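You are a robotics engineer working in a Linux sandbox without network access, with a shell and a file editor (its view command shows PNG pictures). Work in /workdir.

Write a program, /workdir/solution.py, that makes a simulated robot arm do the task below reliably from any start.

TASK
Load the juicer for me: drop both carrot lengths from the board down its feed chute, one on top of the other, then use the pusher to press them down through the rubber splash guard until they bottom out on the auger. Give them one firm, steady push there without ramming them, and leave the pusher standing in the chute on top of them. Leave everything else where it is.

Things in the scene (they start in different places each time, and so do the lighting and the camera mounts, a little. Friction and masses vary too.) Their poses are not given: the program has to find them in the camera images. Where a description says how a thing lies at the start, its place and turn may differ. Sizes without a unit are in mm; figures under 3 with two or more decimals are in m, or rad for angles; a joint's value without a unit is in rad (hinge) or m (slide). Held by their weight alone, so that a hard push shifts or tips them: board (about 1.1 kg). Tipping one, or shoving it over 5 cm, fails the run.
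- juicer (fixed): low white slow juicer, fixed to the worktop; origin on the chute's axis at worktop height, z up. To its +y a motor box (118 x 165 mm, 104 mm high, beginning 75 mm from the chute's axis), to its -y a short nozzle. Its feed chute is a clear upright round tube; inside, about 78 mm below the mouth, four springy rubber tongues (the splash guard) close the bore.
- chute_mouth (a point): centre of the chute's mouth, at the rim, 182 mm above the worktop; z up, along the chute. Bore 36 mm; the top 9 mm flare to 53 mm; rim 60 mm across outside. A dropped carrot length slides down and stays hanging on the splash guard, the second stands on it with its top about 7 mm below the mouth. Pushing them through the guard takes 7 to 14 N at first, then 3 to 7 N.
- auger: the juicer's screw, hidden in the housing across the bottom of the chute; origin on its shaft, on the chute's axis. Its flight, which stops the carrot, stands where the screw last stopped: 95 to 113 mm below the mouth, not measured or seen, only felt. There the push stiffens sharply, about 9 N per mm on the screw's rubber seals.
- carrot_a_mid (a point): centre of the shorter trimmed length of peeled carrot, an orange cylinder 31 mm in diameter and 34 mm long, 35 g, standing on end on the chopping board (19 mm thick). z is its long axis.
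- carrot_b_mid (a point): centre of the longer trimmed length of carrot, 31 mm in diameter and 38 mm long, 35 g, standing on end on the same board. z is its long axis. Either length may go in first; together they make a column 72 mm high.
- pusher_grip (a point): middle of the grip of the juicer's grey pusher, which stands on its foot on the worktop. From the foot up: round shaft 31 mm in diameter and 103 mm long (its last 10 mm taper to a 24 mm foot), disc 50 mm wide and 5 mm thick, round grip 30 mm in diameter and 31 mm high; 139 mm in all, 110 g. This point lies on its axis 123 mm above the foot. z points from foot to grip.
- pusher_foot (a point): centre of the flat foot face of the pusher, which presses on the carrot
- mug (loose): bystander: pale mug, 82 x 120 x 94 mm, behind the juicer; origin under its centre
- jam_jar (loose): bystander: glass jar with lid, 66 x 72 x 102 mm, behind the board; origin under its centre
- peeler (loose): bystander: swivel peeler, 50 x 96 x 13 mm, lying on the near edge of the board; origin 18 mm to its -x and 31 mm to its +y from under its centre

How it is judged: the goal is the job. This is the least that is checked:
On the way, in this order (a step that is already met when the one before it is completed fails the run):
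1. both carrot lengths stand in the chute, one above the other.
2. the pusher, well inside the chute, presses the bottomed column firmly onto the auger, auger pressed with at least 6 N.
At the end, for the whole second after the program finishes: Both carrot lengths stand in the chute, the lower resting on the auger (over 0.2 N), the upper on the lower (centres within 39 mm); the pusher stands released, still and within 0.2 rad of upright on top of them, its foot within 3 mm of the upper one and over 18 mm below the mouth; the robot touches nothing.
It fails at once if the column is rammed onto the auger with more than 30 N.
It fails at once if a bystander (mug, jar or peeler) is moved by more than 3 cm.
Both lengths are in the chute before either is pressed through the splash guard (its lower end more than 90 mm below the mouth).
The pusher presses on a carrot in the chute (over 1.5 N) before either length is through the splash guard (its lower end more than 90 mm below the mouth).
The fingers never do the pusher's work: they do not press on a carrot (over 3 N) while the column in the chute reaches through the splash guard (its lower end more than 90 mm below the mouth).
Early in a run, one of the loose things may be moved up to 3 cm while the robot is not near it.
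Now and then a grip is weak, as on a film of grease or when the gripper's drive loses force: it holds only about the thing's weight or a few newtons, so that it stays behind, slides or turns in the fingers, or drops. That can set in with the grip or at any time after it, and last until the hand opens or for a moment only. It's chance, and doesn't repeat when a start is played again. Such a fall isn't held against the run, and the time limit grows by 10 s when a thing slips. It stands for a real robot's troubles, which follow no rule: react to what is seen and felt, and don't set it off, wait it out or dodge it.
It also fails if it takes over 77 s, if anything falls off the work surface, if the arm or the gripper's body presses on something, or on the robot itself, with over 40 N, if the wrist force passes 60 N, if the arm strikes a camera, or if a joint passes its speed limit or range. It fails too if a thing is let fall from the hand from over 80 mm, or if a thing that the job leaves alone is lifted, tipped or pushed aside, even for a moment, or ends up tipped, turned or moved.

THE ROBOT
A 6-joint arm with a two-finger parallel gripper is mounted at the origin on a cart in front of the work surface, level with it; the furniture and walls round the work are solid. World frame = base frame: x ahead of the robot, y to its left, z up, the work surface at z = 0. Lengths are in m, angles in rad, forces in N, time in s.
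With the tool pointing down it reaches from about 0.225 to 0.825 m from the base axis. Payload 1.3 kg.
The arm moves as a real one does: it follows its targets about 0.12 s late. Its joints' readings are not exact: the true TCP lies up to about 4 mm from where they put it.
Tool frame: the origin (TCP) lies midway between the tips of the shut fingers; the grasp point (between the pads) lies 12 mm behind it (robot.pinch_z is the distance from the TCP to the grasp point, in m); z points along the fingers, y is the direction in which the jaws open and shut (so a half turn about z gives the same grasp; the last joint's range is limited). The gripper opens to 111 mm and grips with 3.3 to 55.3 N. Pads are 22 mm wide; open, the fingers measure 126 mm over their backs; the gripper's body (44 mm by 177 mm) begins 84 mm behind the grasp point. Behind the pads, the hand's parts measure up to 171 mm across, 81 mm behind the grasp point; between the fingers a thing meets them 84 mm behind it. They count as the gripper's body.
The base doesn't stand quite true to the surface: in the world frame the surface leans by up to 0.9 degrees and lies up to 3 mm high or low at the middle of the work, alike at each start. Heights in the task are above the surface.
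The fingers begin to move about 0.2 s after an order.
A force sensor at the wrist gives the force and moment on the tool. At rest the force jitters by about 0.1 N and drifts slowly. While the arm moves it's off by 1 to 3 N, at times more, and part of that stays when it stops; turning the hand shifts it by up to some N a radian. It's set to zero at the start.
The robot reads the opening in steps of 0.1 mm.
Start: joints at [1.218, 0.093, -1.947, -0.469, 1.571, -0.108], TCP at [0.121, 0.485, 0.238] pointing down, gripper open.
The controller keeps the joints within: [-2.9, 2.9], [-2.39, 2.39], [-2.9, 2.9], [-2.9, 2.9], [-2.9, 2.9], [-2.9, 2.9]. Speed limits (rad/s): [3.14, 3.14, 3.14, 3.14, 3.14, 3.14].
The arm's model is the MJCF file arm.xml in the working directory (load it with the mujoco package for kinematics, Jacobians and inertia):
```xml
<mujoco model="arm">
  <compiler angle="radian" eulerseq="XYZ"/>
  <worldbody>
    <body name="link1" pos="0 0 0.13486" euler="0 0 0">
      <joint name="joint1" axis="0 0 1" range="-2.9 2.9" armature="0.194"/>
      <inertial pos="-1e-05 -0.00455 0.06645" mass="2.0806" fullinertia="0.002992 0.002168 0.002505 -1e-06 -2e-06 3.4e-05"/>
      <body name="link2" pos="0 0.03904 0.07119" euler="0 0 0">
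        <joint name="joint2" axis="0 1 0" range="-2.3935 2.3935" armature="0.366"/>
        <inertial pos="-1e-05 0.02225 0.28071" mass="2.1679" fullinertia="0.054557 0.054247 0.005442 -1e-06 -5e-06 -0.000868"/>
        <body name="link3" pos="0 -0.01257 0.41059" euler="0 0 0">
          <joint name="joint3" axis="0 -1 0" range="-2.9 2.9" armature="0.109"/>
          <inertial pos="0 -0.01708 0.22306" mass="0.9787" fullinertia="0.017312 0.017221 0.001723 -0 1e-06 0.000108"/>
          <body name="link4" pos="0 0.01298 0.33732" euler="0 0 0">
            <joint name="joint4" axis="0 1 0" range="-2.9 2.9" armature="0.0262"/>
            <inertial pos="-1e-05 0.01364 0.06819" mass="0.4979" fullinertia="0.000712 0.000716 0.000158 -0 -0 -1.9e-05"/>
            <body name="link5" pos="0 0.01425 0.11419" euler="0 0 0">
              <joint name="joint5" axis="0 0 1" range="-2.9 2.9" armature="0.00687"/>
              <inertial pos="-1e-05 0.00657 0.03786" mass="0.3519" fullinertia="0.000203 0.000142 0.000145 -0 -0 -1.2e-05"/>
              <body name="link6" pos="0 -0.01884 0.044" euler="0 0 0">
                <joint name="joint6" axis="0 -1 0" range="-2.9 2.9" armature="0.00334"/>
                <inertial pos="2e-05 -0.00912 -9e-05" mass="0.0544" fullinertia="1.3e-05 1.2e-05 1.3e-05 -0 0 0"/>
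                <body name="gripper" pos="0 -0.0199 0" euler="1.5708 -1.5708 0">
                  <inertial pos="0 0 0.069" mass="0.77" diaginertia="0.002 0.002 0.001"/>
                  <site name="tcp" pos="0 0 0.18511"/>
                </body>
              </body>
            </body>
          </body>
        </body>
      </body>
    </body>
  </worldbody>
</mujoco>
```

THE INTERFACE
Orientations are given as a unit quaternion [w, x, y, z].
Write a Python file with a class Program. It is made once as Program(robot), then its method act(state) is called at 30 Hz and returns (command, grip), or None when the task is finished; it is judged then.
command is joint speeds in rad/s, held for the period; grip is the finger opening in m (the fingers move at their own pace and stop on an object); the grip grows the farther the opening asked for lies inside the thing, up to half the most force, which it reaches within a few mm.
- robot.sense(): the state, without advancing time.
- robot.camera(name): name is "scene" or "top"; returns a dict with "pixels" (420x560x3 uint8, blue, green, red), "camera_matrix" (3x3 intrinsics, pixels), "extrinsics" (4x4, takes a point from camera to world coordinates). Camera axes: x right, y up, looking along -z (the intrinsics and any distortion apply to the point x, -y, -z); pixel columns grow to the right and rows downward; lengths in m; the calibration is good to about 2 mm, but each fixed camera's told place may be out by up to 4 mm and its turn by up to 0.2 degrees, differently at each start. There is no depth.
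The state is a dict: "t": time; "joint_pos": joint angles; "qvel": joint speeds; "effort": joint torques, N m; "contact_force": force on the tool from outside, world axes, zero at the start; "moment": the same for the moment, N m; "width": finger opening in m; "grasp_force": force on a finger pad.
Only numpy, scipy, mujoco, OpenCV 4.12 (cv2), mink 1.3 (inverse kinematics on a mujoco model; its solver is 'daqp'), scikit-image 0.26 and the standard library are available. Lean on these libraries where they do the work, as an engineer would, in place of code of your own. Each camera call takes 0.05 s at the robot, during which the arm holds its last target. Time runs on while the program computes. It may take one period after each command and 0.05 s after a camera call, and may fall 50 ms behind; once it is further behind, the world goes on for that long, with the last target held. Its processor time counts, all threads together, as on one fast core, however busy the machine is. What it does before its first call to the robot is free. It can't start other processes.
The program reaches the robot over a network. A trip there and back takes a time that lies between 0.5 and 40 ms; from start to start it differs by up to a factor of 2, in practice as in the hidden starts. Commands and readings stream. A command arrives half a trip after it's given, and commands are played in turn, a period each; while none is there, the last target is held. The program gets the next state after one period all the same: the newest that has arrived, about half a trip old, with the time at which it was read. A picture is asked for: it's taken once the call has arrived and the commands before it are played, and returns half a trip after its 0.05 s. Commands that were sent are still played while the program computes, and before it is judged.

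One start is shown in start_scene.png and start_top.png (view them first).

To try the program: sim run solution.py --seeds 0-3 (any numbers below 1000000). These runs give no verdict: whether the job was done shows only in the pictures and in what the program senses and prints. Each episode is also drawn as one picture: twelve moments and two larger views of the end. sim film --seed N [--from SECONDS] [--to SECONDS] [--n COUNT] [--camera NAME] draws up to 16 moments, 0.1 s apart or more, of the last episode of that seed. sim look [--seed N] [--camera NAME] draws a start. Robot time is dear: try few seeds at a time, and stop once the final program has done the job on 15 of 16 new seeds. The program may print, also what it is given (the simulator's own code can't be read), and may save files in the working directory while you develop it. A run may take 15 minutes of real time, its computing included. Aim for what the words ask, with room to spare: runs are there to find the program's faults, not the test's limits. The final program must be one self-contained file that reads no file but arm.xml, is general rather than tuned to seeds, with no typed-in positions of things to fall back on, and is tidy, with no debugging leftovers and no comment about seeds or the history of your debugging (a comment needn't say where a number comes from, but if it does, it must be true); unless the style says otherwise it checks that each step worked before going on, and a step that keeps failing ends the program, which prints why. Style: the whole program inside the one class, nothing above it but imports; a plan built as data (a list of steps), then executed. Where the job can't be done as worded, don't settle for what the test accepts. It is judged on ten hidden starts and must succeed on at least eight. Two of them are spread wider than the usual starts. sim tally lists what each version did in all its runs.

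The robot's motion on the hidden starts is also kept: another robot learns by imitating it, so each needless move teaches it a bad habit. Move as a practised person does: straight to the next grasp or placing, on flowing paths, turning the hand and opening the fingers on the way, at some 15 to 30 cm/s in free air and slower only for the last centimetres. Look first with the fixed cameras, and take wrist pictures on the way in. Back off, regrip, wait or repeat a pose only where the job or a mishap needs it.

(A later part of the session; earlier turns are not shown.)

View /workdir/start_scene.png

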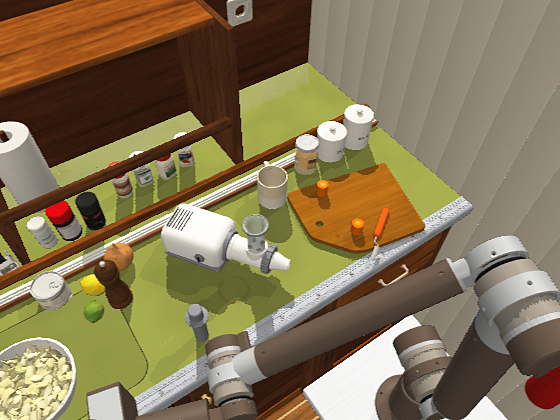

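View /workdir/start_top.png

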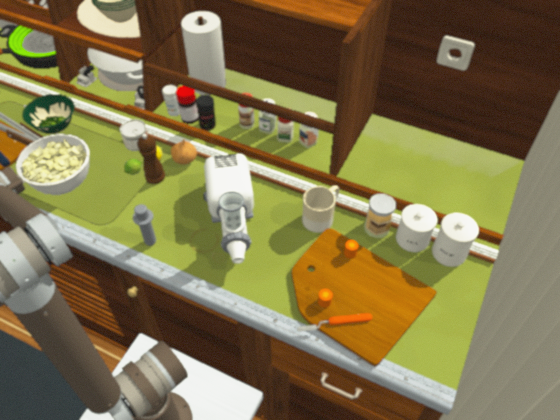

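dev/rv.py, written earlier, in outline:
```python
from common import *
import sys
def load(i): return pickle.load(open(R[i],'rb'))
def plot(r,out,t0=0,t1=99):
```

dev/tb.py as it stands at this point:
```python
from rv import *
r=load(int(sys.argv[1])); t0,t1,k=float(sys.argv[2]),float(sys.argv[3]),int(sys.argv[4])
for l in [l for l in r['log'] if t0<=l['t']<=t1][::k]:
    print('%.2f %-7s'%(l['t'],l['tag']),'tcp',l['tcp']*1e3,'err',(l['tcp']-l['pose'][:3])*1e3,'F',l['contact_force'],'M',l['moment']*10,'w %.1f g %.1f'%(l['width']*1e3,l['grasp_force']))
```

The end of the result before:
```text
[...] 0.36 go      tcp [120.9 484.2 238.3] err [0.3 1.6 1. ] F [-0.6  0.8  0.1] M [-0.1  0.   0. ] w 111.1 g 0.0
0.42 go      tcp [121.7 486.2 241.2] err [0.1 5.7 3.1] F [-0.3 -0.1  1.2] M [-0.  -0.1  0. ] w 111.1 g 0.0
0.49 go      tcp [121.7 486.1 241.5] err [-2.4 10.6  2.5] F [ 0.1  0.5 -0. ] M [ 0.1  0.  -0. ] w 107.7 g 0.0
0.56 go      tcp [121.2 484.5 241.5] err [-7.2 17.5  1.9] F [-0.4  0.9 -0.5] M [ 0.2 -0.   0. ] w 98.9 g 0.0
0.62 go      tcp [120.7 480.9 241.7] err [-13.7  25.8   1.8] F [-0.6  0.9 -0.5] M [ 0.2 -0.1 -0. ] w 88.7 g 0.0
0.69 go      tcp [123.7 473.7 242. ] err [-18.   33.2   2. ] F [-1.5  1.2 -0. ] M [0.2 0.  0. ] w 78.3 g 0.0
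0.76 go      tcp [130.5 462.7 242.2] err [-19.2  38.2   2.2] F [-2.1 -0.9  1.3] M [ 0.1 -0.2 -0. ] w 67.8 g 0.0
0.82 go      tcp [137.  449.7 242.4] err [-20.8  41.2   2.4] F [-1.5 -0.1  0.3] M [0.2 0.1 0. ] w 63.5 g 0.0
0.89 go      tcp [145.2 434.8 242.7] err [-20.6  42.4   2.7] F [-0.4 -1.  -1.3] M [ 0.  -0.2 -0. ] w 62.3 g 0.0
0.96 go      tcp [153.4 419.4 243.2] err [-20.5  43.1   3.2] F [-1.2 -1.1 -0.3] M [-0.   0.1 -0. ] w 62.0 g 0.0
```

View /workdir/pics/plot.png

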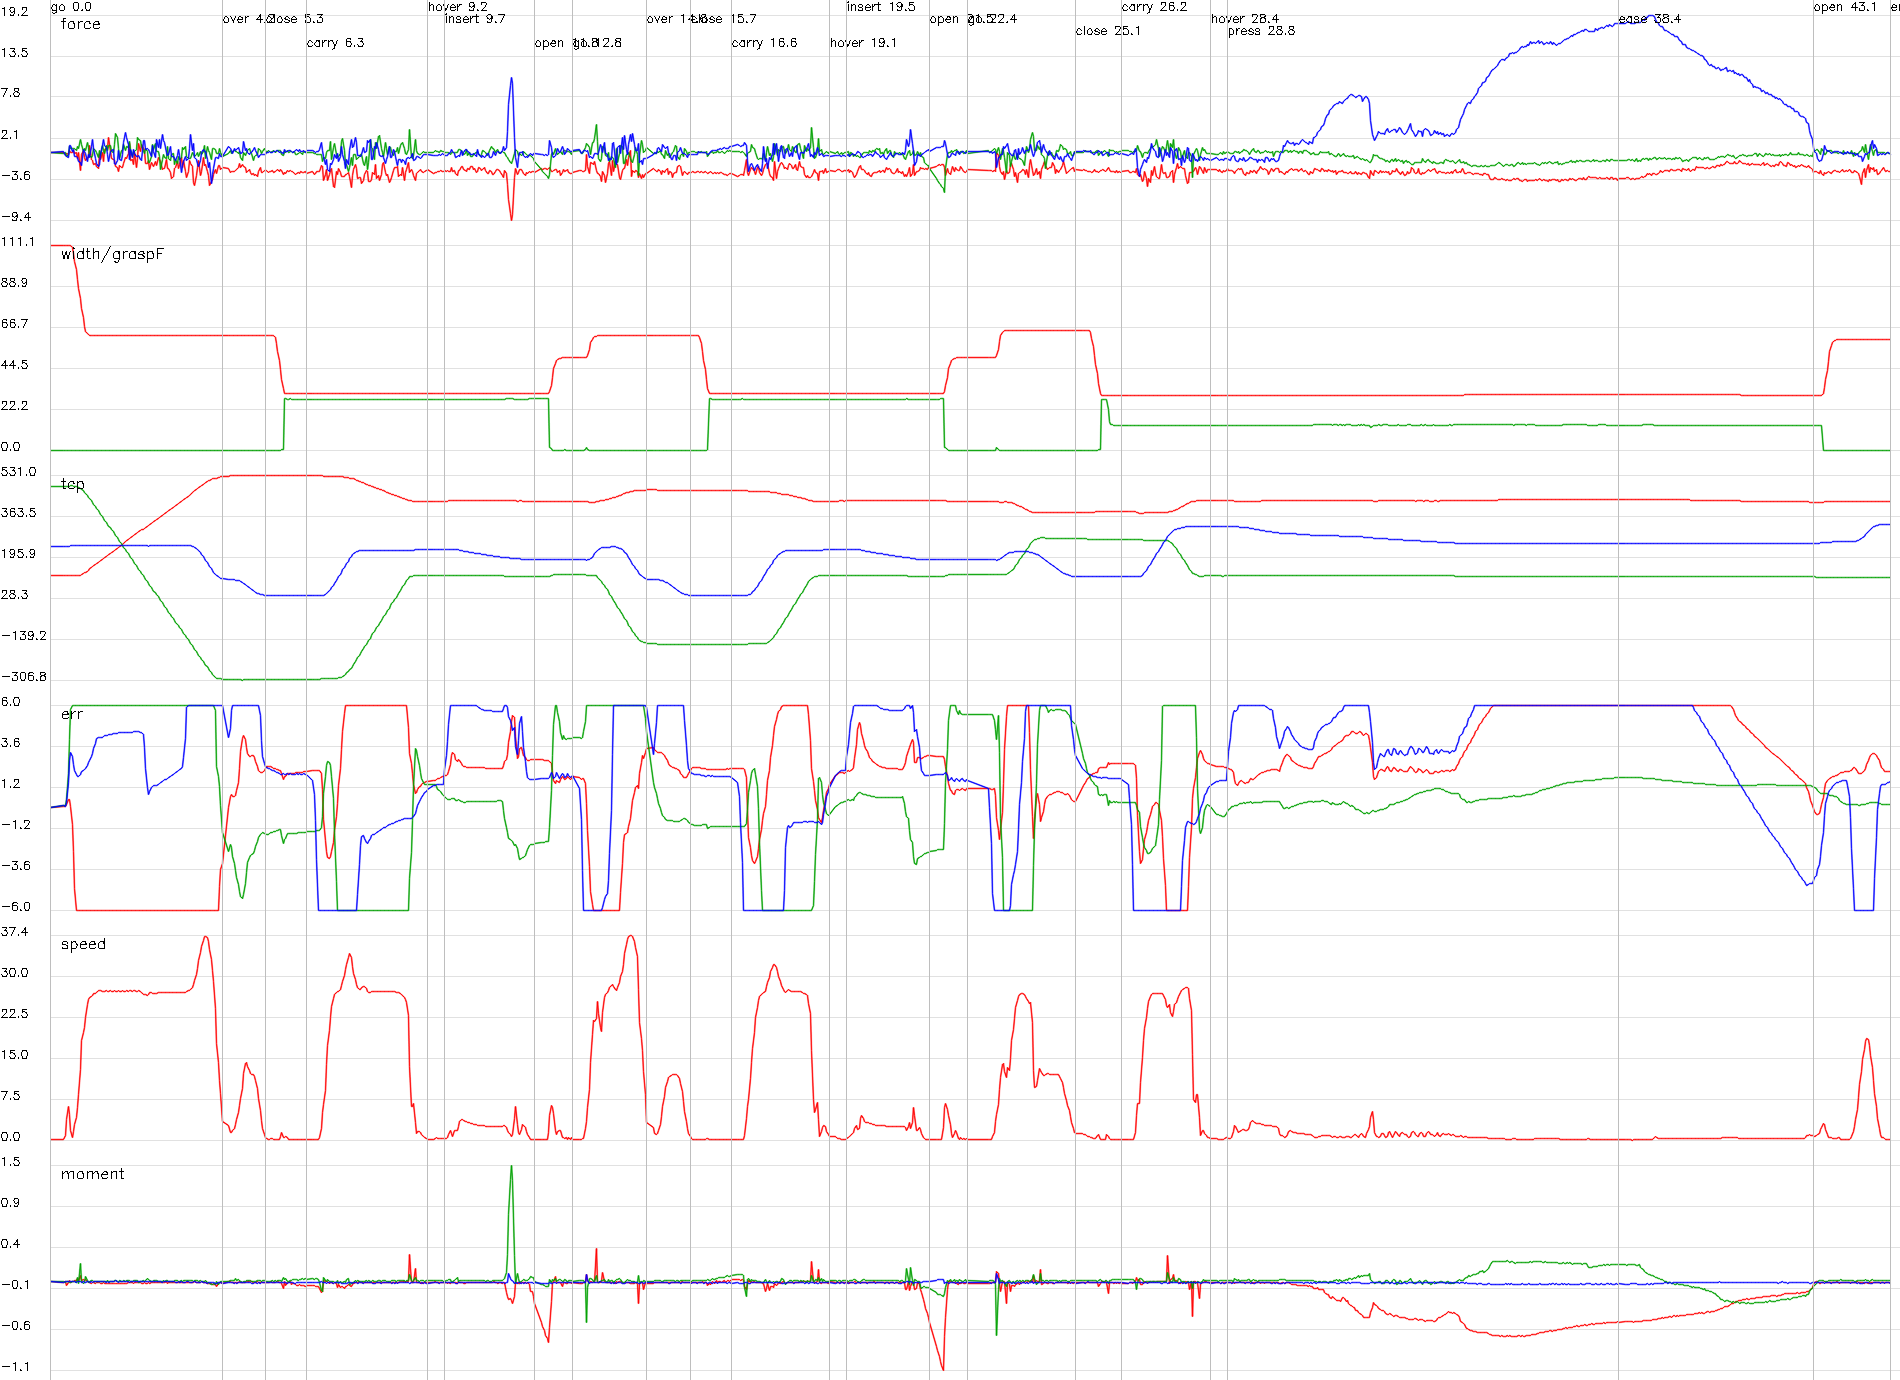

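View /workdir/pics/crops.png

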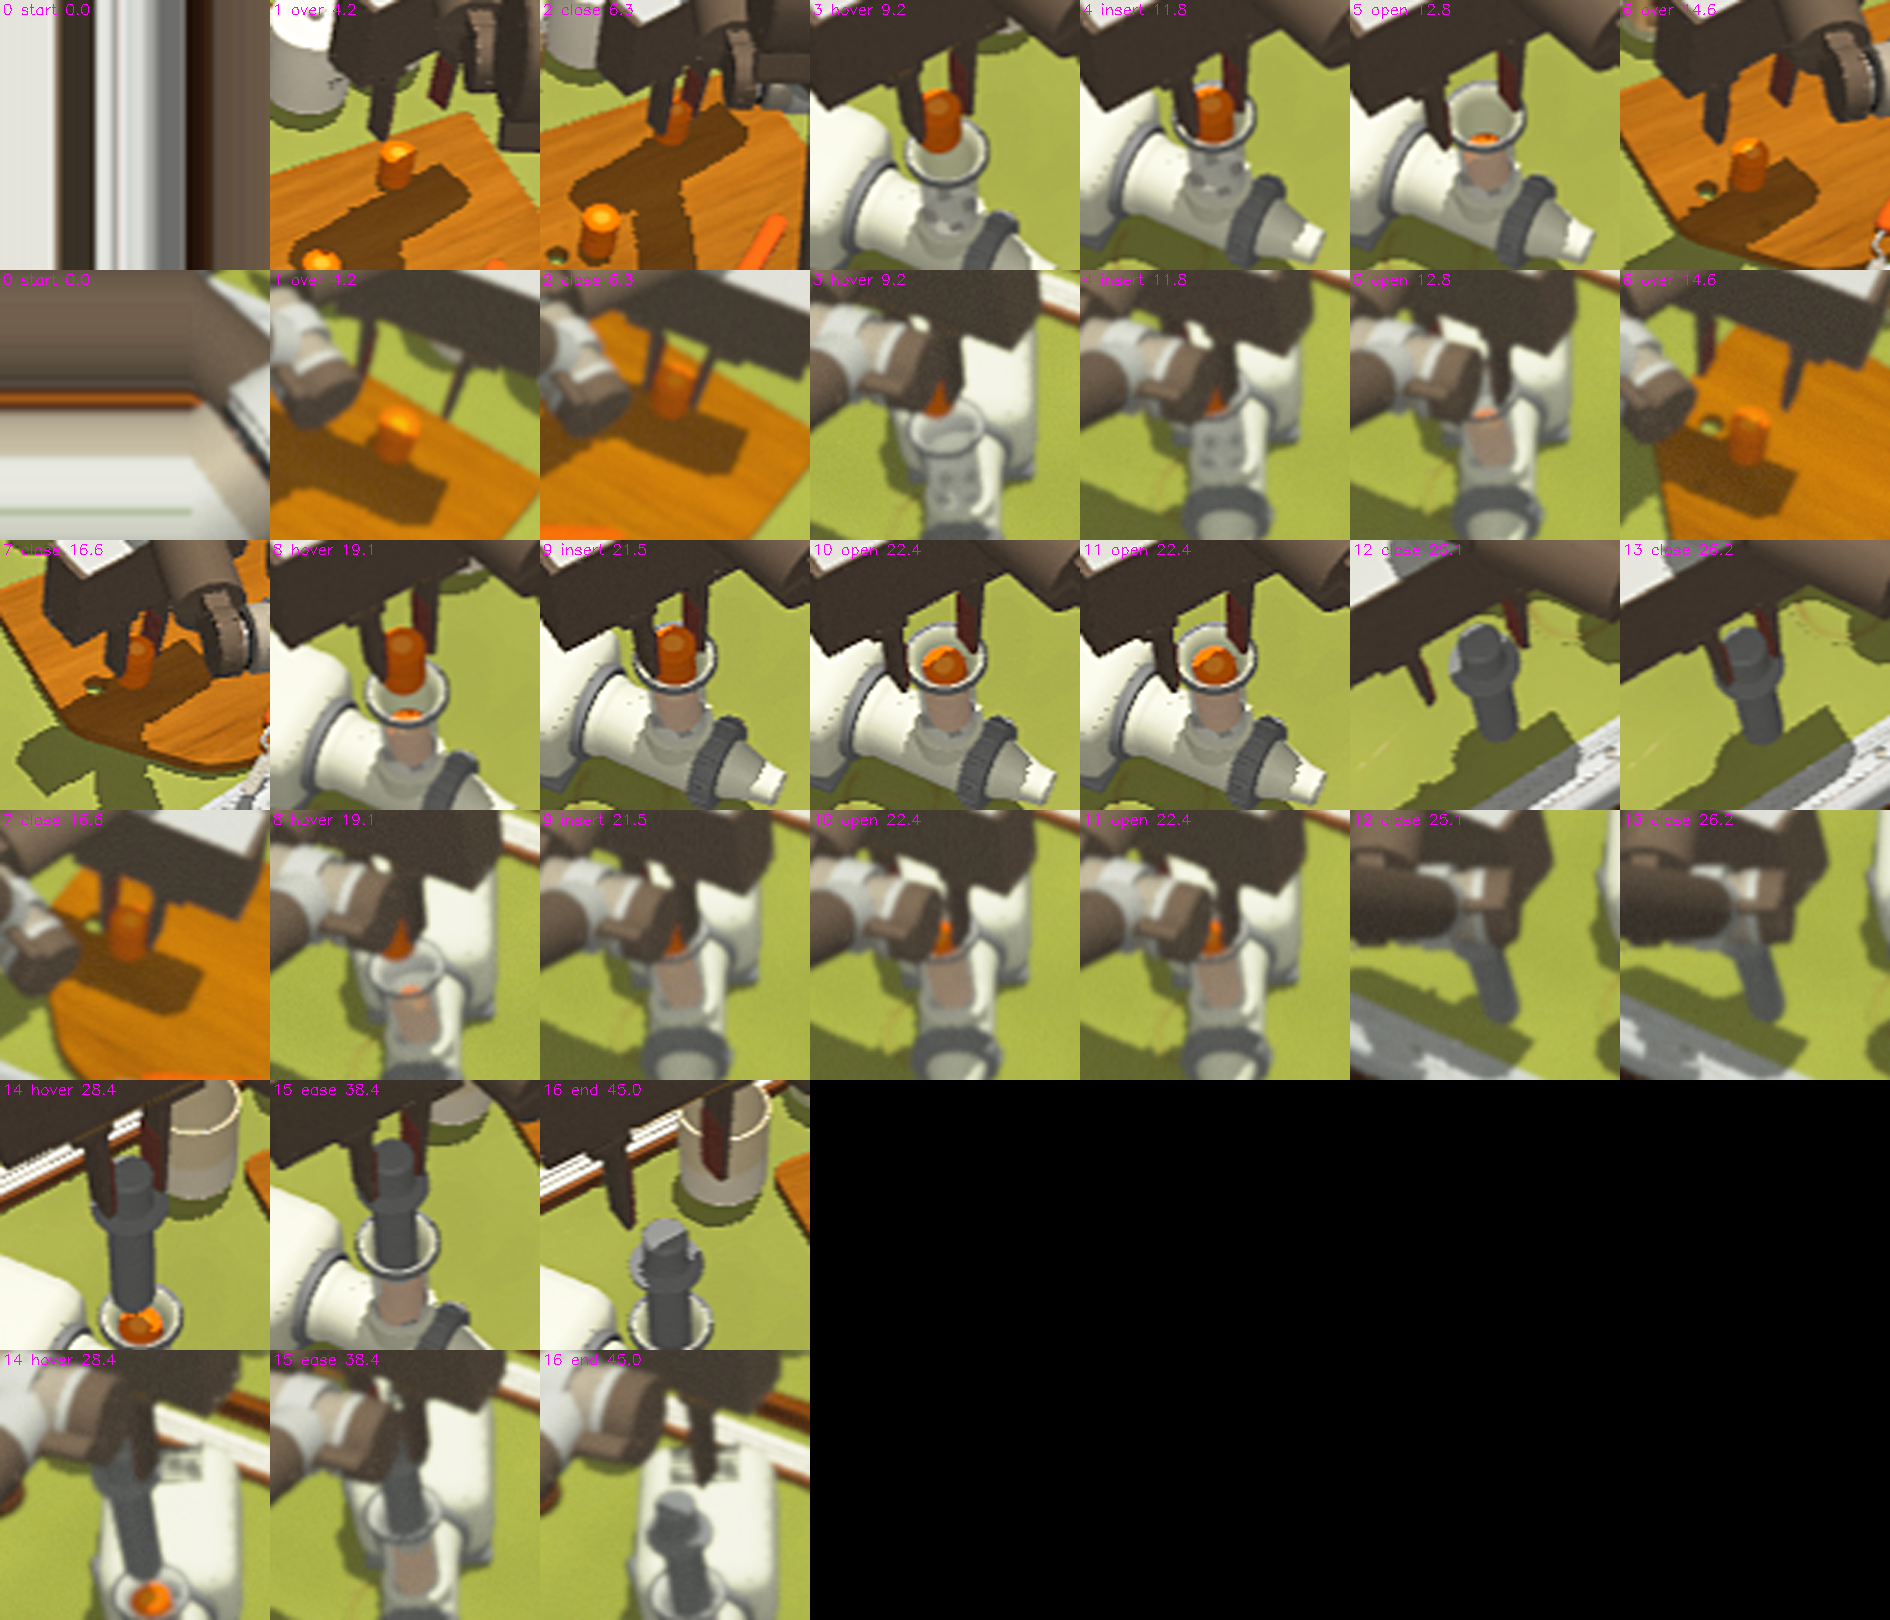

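```bash
cd /workdir; cat > dev/j.py <<'E'
from rv import *
for k in(-2,-1):
  r=load(k);L=r['log']
  for i,l in enumerate(L):
    if i==len(L)-1 or L[i+1]['tag']!=l['tag']: print('%.1f %-7s'%(l['t'],l['tag']),(l['joint_pos']-l['qc'])*1e3,np.round(l['qc'],2).tolist(),l['effort'])
r=load(-2)
for l in r['log']:
    if 31.9<l['t']<41 and int(l['t']*30)%12==0: print('%.1f'%l['t'],(l['joint_pos']-l['qc'])*1e3,l['contact_force'][2].round(1))
rows=[]
for k in(-2,-1):
  r=load(k)
  for i in (1,3,5,8,10):
    tag,t,p,v=r['pics'][i]; row=[]
    for c in v:
        u=proj(c,p[:3]-[0,0,.03]); im=cv2.getRectSubPix(c['pixels'],(60,60),tuple(map(float,u))); f=im.astype(float)+1
        g=lambda a:cv2.cvtColor(np.clip(a*255,0,255).astype(np.uint8),cv2.COLOR_GRAY2BGR)
        row+=[im,g((.58-f[...,1]/f[...,2])/.12),g((.58-f[...,1]/f[...,2])/.12*np.clip((f[...,2]-f[...,0]-45)/30,0,1)),g(((f[...,2]-f[...,1])/f[...,2])/.25)]
    rows.append(np.hstack(row))
cv2.imwrite('pics/z.png',cv2.resize(np.vstack(rows),None,fx=3,fy=3,interpolation=cv2.INTER_NEAREST))
E
python dev/j.py; python dev/tb.py -1 25.3 27 2
```

View /workdir/pics/z.png

```text
4.3 go      [ -3.4 -20.1 -10.    4.3  -1.1  -2.5] [-0.67, 0.61, -1.67, -0.71, 1.57, -0.67] [ -1.7 -11.4  11.5  -3.3   0.1   0.1]
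5.4 over    [ 0.7 -1.3  1.2 -7.  -1.1  0. ] [-0.67, 0.72, -1.7, -0.85, 1.57, -0.67] [  1.8 -11.2   4.6  -3.2   0.1   0.1]
6.4 close   [ 0.7 -0.1  0.6 -9.9 -1.   0. ] [-0.67, 0.72, -1.7, -0.85, 1.57, -0.67] [  1.6 -10.5   4.3  -2.9   0.1   0.1]
9.0 carry   [-0.1  0.9  0.6 -9.  -1.8 -0.1] [-0.14, 0.11, -1.97, -0.51, 1.57, -0.14] [  0.1 -16.9   5.9  -3.2  -0.1   0.1]
9.4 hover   [-3.3  0.   0.4 -9.5 -1.8  0.1] [-0.14, 0.11, -1.97, -0.51, 1.57, -0.14] [  1.8 -16.9   5.9  -3.2   0.1   0.1]
11.5 insert  [ 0.5 -1.2  1.2 -9.6 -0.2 -5. ] [-0.14, 0.17, -2.05, -0.65, 1.57, -0.14] [ 1.4 -4.   5.1 -3.1 -0.   0.2]
12.4 open    [ -2.   -1.    1.9 -13.7 -28.8   1.2] [-0.14, 0.17, -2.05, -0.65, 1.57, -0.14] [ 1.5 -2.9  4.7 -2.2  0.9  0.1]
13.9 go      [  9.  -12.    4.7  13.3 -13.1  15.2] [-0.52, 0.34, -2.15, -0.92, 1.57, -0.52] [-1.  -7.3  4.6 -3.3  0.2 -0.1]
14.9 over    [ 0.5 -2.3  0.9 -5.6 -0.9  0.6] [-0.52, 0.5, -2.2, -1.13, 1.57, -0.52] [-1.5 -7.3  3.1 -3.2  0.1 -0.1]
15.9 close   [ 0.5 -0.1  0.5 -9.9 -2.2  0.1] [-0.52, 0.5, -2.2, -1.13, 1.57, -0.52] [-1.4 -6.6  2.8 -2.9  0.1 -0.2]
18.0 carry   [ -1.   -0.7  -1.5 -10.   -0.5  -0.4] [-0.14, 0.11, -1.97, -0.51, 1.57, -0.14] [ 1.5 -4.8 12.  -1.2 -0.1  0.1]
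18.4 hover   [-0.2 -0.   0.3 -9.7 -0.8 -0. ] [-0.14, 0.11, -1.97, -0.51, 1.57, -0.14] [ 1.7 -4.8 12.1 -1.2 -0.1  0.1]
21.0 insert  [-3.3 -2.6  0.3 -8.8  1.5 -0.6] [-0.14, 0.16, -2.06, -0.65, 1.57, -0.14] [ 1.9 -9.   5.4 -3.1 -0.1  0.1]
21.9 open    [ 0.8 -0.1  0.3 -9.7 -3.4  0.1] [-0.14, 0.16, -2.06, -0.65, 1.57, -0.14] [ 1.7 -4.8  5.8 -3.2 -0.1  0.1]
24.6 go      [ 3.9 -1.7  3.4 -7.2  0.3  0.2] [0.17, 0.38, -2.03, -0.84, 1.57, 0.17] [-1.  -7.1  4.7 -3.2 -0.1  0.1]
25.8 close   [ 0.3 -0.   0.5 -9.7 -1.2  0.1] [0.17, 0.38, -2.03, -0.84, 1.57, 0.17] [-1.6 -6.9  4.5 -3.1 -0.1  0. ]
28.0 carry   [-1.4  1.1  0.4 -9.9  1.8  0.3] [-0.14, 0.02, -1.77, -0.22, 1.57, -0.14] [  0.3 -16.6   6.9  -1.3  -0.   -0.1]
28.4 hover   [-1.2  0.   0.4 -9.7 -1.   0.1] [-0.14, 0.02, -1.77, -0.22, 1.57, -0.14] [  1.8 -16.6   7.   -1.3  -0.1  -0.1]
35.8 press   [  2.   -4.1  13.  -28.1  -2.1   0.5] [-0.14, 0.06, -1.92, -0.41, 1.57, -0.14] [ 0.8 -0.9  0.3 -0.6  0.6 -0.2]
40.4 ease    [  2.    6.9  -6.2 -15.3  -1.1  -0.1] [-0.14, 0.05, -1.88, -0.36, 1.57, -0.14] [  0.3 -14.9  10.2  -0.3   0.6  -0.1]
42.3 open    [  0.4  -0.3  -0.3 -10.2  -1.6  -0.1] [-0.14, 0.0, -1.71, -0.14, 1.57, -0.14] [ -1.4 -14.6  12.9  -1.2   0.1   0. ]
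42.3 end     [  0.4  -0.3  -0.1 -10.1  -1.6  -0.1] [-0.14, 0.0, -1.71, -0.14, 1.57, -0.14] [ -1.4 -14.5  12.9  -1.1   0.1   0. ]
4.2 go      [ -3.2 -21.4  -8.9   6.   -0.2  -2.1] [-0.61, 0.53, -1.82, -0.78, 1.57, -0.61] [ -1.6 -10.1  11.   -3.3   0.    0.1]
5.2 over    [ 0.6 -1.3  1.8 -7.  -1.5 -0. ] [-0.61, 0.65, -1.86, -0.94, 1.57, -0.61] [  1.8 -10.    4.2  -3.2   0.1   0.1]
6.2 close   [ 0.6 -0.2  0.7 -9.9 -1.6 -0. ] [-0.61, 0.65, -1.86, -0.94, 1.57, -0.61] [ 1.8 -8.9  3.7 -2.8  0.2  0.1]
9.2 carry   [ 3.7  0.7 -0.3 -9.  -2.3 -0. ] [0.15, -0.04, -2.13, -0.52, 1.57, 0.15] [ -0.8 -13.8   6.8  -3.2  -0.1   0.1]
9.6 hover   [ 1.5 -0.  -0.4 -9.5 -1.2  0. ] [0.15, -0.04, -2.13, -0.52, 1.57, 0.15] [ -1.6 -13.9   7.5  -3.2   0.1   0.1]
11.8 insert  [-4.   0.1  0.5 -9.3 -3.6 -0.9] [0.15, 0.03, -2.21, -0.67, 1.57, 0.15] [ 2.2 -3.3  5.4 -3.2  0.2  0.1]
12.8 open    [  4.1   0.1   0.5 -10.3   8.7   0.1] [0.15, 0.03, -2.21, -0.67, 1.57, 0.15] [ 1.7 -3.5  5.4 -3.   0.1  0.1]
14.6 go      [ 10.3 -16.7   5.6  14.2   4.5   7. ] [-0.44, 0.33, -2.18, -0.93, 1.57, -0.44] [-0.7 -7.   4.4 -3.3  0.1 -0.1]
15.6 over    [ 0.4 -2.2  1.  -5.9 -0.6  0.3] [-0.44, 0.49, -2.23, -1.14, 1.57, -0.44] [-1.5 -7.1  3.  -3.2 -0.1 -0.2]
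16.6 close   [ 0.5 -0.1  0.6 -9.9 -1.2  0. ] [-0.44, 0.49, -2.23, -1.14, 1.57, -0.44] [-1.2 -6.4  2.7 -2.9 -0.1 -0.1]
19.0 carry   [  1.   -1.5  -2.9 -10.   -4.6  -0.5] [0.15, -0.04, -2.13, -0.52, 1.57, 0.15] [ 1.  -4.3 12.  -1.2  0.   0.1]
19.4 hover   [ 1.  -1.4  0.1 -9.5 -1.7 -0. ] [0.15, -0.04, -2.13, -0.52, 1.57, 0.15] [ 0.5 -1.6 12.1 -1.2  0.1  0.1]
21.5 insert  [-3.4 -0.1  0.7 -9.6 -6.9 -0.2] [0.15, 0.03, -2.21, -0.67, 1.57, 0.15] [ 2.8 -3.   5.1 -3.1  0.6  0.1]
22.4 open    [ 5.  -0.1  0.1 -9.6 13.7  0.7] [0.15, 0.03, -2.21, -0.67, 1.57, 0.15] [ 1.8 -2.8  5.2 -2.9  0.1  0.1]
25.0 go      [ 8.6 -2.9  3.3 -5.7  0.8  0.9] [0.5, 0.24, -2.25, -0.92, 1.57, 0.5] [-1.8 -4.9  4.3 -3.2 -0.1  0. ]
26.2 close   [-1.  -0.1  0.4 -9.5 -2.2  0.1] [0.5, 0.24, -2.25, -0.92, 1.57, 0.5] [-1.6 -4.6  4.1 -3.2 -0.  -0.1]
28.3 carry   [ -1.9   1.2   0.1 -10.3   2.5   0.3] [0.15, -0.13, -1.91, -0.21, 1.57, 0.15] [  0.3 -13.4   7.2  -1.2  -0.1  -0.1]
28.8 hover   [-1.1 -0.   0.1 -9.7 -1.1  0. ] [0.15, -0.13, -1.91, -0.21, 1.57, 0.15] [  1.7 -13.3   7.5  -1.3  -0.1  -0.1]
38.3 press   [  0.9  -2.7  13.9 -31.3  -1.3  -0.3] [0.14, -0.07, -2.11, -0.48, 1.57, 0.14] [-1.3 -0.6 -0.6 -0.3  0.4 -0.1]
43.1 ease    [  1.    6.6  -7.8 -12.9   3.5  -0.7] [0.14, -0.09, -2.07, -0.41, 1.57, 0.14] [ -1.5 -12.4  11.3  -0.9  -0.   -0. ]
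44.9 open    [ 0.1 -0.1 -0.3 -9.9 -0.8  0.1] [0.14, -0.14, -1.9, -0.19, 1.57, 0.14] [ -1.  -12.1  12.9  -1.2  -0.1   0.1]
45.0 end     [ 0.1 -0.1 -0.1 -9.8 -0.8  0.1] [0.14, -0.14, -1.9, -0.19, 1.57, 0.14] [ -1.  -12.1  12.9  -1.2  -0.1   0.1]
32.0 [ 0.5 -1.5  3.9 -4.4 -1.1 -0. ] 2.6
32.4 [ 0.4 -2.9  5.9 -7.  -4.2  0. ] 7.0
32.8 [  0.7  -3.9   8.  -10.3  -4.2   0.4] 10.1
33.2 [  1.1  -4.8   9.5 -12.9  -3.5   0.3] 12.1
33.6 [  1.2  -5.6  10.6 -14.8  -3.3   0.2] 13.5
34.0 [  1.3  -6.1  11.3 -16.2  -3.2   0.2] 14.7
34.4 [  1.5  -6.   12.1 -17.6  -2.8   0.2] 15.7
34.8 [  1.6  -5.8  12.8 -18.9  -2.9   0.4] 16.7
35.2 [  1.8  -5.2  12.9 -22.3  -2.7   0.2] 16.8
35.6 [  1.9  -4.4  13.1 -26.1  -2.4   0.4] 16.8
36.0 [  2.   -3.8  11.5 -30.7  -2.1   0.3] 17.2
36.0 [  2.   -3.7  11.2 -31.2  -2.1   0.3] 17.1
36.4 [  2.   -2.2   8.3 -35.2  -2.1   0.2] 17.2
36.4 [  2.   -2.1   8.  -35.4  -2.1   0.2] 17.5
36.8 [  1.9  -0.6   5.7 -36.4  -2.4   0.2] 17.7
36.8 [  1.9  -0.5   5.6 -36.3  -2.4   0.2] 17.6
37.2 [  1.9   1.2   4.5 -35.8  -2.5   0.2] 16.4
37.2 [  1.9   1.3   4.4 -35.8  -2.6   0.2] 16.4
37.6 [  1.9   2.5   3.  -34.9  -2.8   0.2] 14.3
37.6 [  1.9   2.5   2.8 -34.9  -2.8   0.2] 14.4
38.0 [  1.8   3.2   1.5 -32.4  -2.9   0.2] 13.2
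38.0 [  1.9   3.3   1.4 -32.   -3.    0.2] 13.0
38.4 [  1.7   4.1   0.5 -29.   -3.5   0.6] 11.9
38.4 [  1.7   4.2   0.5 -28.5  -3.5   0.5] 12.0
38.8 [  1.7   4.9  -0.4 -24.7  -3.7   0.5] 10.4
38.8 [  1.7   5.   -0.5 -24.5  -3.7   0.5] 10.4
39.2 [  1.7   6.   -1.8 -23.7  -4.    0.5] 8.5
39.2 [  1.6   6.1  -1.9 -23.6  -3.9   0.5] 8.6
39.6 [  1.7   7.1  -3.3 -23.1  -3.8   0.5] 7.2
39.6 [  1.7   7.2  -3.4 -23.   -3.8   0.5] 7.1
40.0 [  1.7   8.1  -4.9 -22.3  -3.4   0.5] 5.7
40.0 [  1.7   8.1  -5.  -22.2  -3.3   0.5] 5.8
40.4 [  2.    6.9  -6.2 -15.3  -1.1  -0.1] 1.7
40.4 [  1.8   6.5  -6.1 -13.7  -0.4  -0.3] 0.9
40.8 [ 4.5  0.6 -2.2 -7.3 13.9 -0.1] 0.1
40.8 [ 4.7  0.4 -1.7 -7.2 11.9 -0.1] 0.3
25.30 close   tcp [379.2 269.8 115.1] err [1.5 2.6 2.1] F [-2.4  0.3  0.2] M [-0.1  0.2 -0.2] w 64.9 g 0.0
25.37 close   tcp [379.5 269.3 115. ] err [1.7 2.1 2. ] F [-2.6  0.2  0.1] M [-0.   0.1 -0. ] w 64.9 g 0.0
25.43 close   tcp [379.6 269.  114.9] err [1.8 1.7 1.9] F [-2.6  0.1  0.3] M [-0.1  0.1 -0.1] w 63.9 g 0.0
25.50 close   tcp [379.7 268.7 114.8] err [2.  1.5 1.8] F [-2.6  0.  -0.2] M [-0.1  0.2 -0. ] w 56.4 g 0.0
25.57 close   tcp [379.8 268.6 114.8] err [2.  1.3 1.8] F [-2.6  0.2  0. ] M [-0.   0.2 -0.1] w 46.5 g 0.0
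25.63 close   tcp [380.1 268.  114.8] err [2.3 0.8 1.8] F [-2.7 -0.4  0.3] M [-0.5  0.2 -0.1] w 36.0 g 0.1
25.70 close   tcp [380.1 268.  114.7] err [2.3 0.7 1.7] F [-2.5 -0.1  0.2] M [ 0.   0.2 -0.1] w 29.6 g 27.3
25.77 close   tcp [380.1 268.  114.7] err [2.3 0.7 1.7] F [-2.4  0.4 -0.2] M [-0.1  0.1 -0.1] w 29.6 g 27.3
25.83 close   tcp [380.1 268.  114.7] err [2.3 0.7 1.7] F [-2.4  0.1 -0. ] M [-0.   0.1 -0.1] w 29.6 g 27.3
25.90 close   tcp [380.3 267.7 114.7] err [2.5 0.4 1.7] F [-2.3  0.5 -0.4] M [-0.   0.2 -0.1] w 29.7 g 15.2
25.97 close   tcp [380.3 267.6 114.7] err [2.6 0.3 1.7] F [-2.6  0.3 -0.2] M [-0.1  0.3 -0.1] w 29.7 g 13.6
26.03 close   tcp [380.3 267.6 114.7] err [2.6 0.3 1.7] F [-2.7  0.1 -0. ] M [-0.1  0.3 -0.1] w 29.7 g 13.5
26.10 close   tcp [380.3 267.6 114.7] err [2.6 0.3 1.7] F [-2.7  0.1 -0.2] M [-0.1  0.3 -0.1] w 29.7 g 13.5
26.17 close   tcp [380.3 267.6 114.7] err [2.6 0.3 1.7] F [-2.7  0.2 -0.2] M [-0.1  0.3 -0.1] w 29.7 g 13.5
26.36 carry   tcp [380.4 267.6 114.7] err [2.6 0.3 1.3] F [-2.5  0.3 -0.3] M [-0.2  0.3 -0.1] w 29.7 g 13.5
26.43 carry   tcp [380.4 267.6 114.7] err [ 2.6  0.3 -1. ] F [-2.7  0.1 -0.2] M [-0.1  0.3 -0.1] w 29.7 g 13.5
26.49 carry   tcp [380.4 267.6 114.7] err [ 2.6  0.3 -6.6] F [-2.6  0.1 -0.2] M [-0.1  0.2 -0.1] w 29.7 g 13.5
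26.56 carry   tcp [379.5 267.4 114.6] err [  1.7   0.1 -16.2] F [-2.2  0.4  0. ] M [ 0.6 -0.9 -0. ] w 29.7 g 13.5
26.62 carry   tcp [375.2 267.  115.3] err [ -2.6  -0.3 -28.8] F [-3.4  0.2 -3.3] M [ 0.3  0.5 -0.1] w 29.7 g 13.5
26.69 carry   tcp [374.8 265.5 122.1] err [ -3.   -1.7 -38.3] F [-4.1 -0.7 -1.7] M [-0.3  0.3 -0.1] w 29.7 g 13.5
26.76 carry   tcp [375.9 264.9 134.2] err [ -1.9  -2.4 -44.1] F [-2.6  0.1 -1. ] M [-0.  -0.  -0.1] w 29.7 g 13.5
26.82 carry   tcp [376.7 264.6 149. ] err [ -1.1  -2.7 -47.3] F [-4.6 -0.1 -0.7] M [-0.1  0.  -0.1] w 29.7 g 13.5
26.89 carry   tcp [377.4 264.6 165.9] err [ -0.4  -2.6 -48.4] F [-4.1  0.7  0.3] M [ 0.   0.  -0.1] w 29.7 g 13.5
26.96 carry   tcp [377.8 264.9 183.6] err [  0.   -2.4 -48.6] F [-3.2  0.7  0.7] M [ 0.   0.1 -0.1] w 29.7 g 13.5
```

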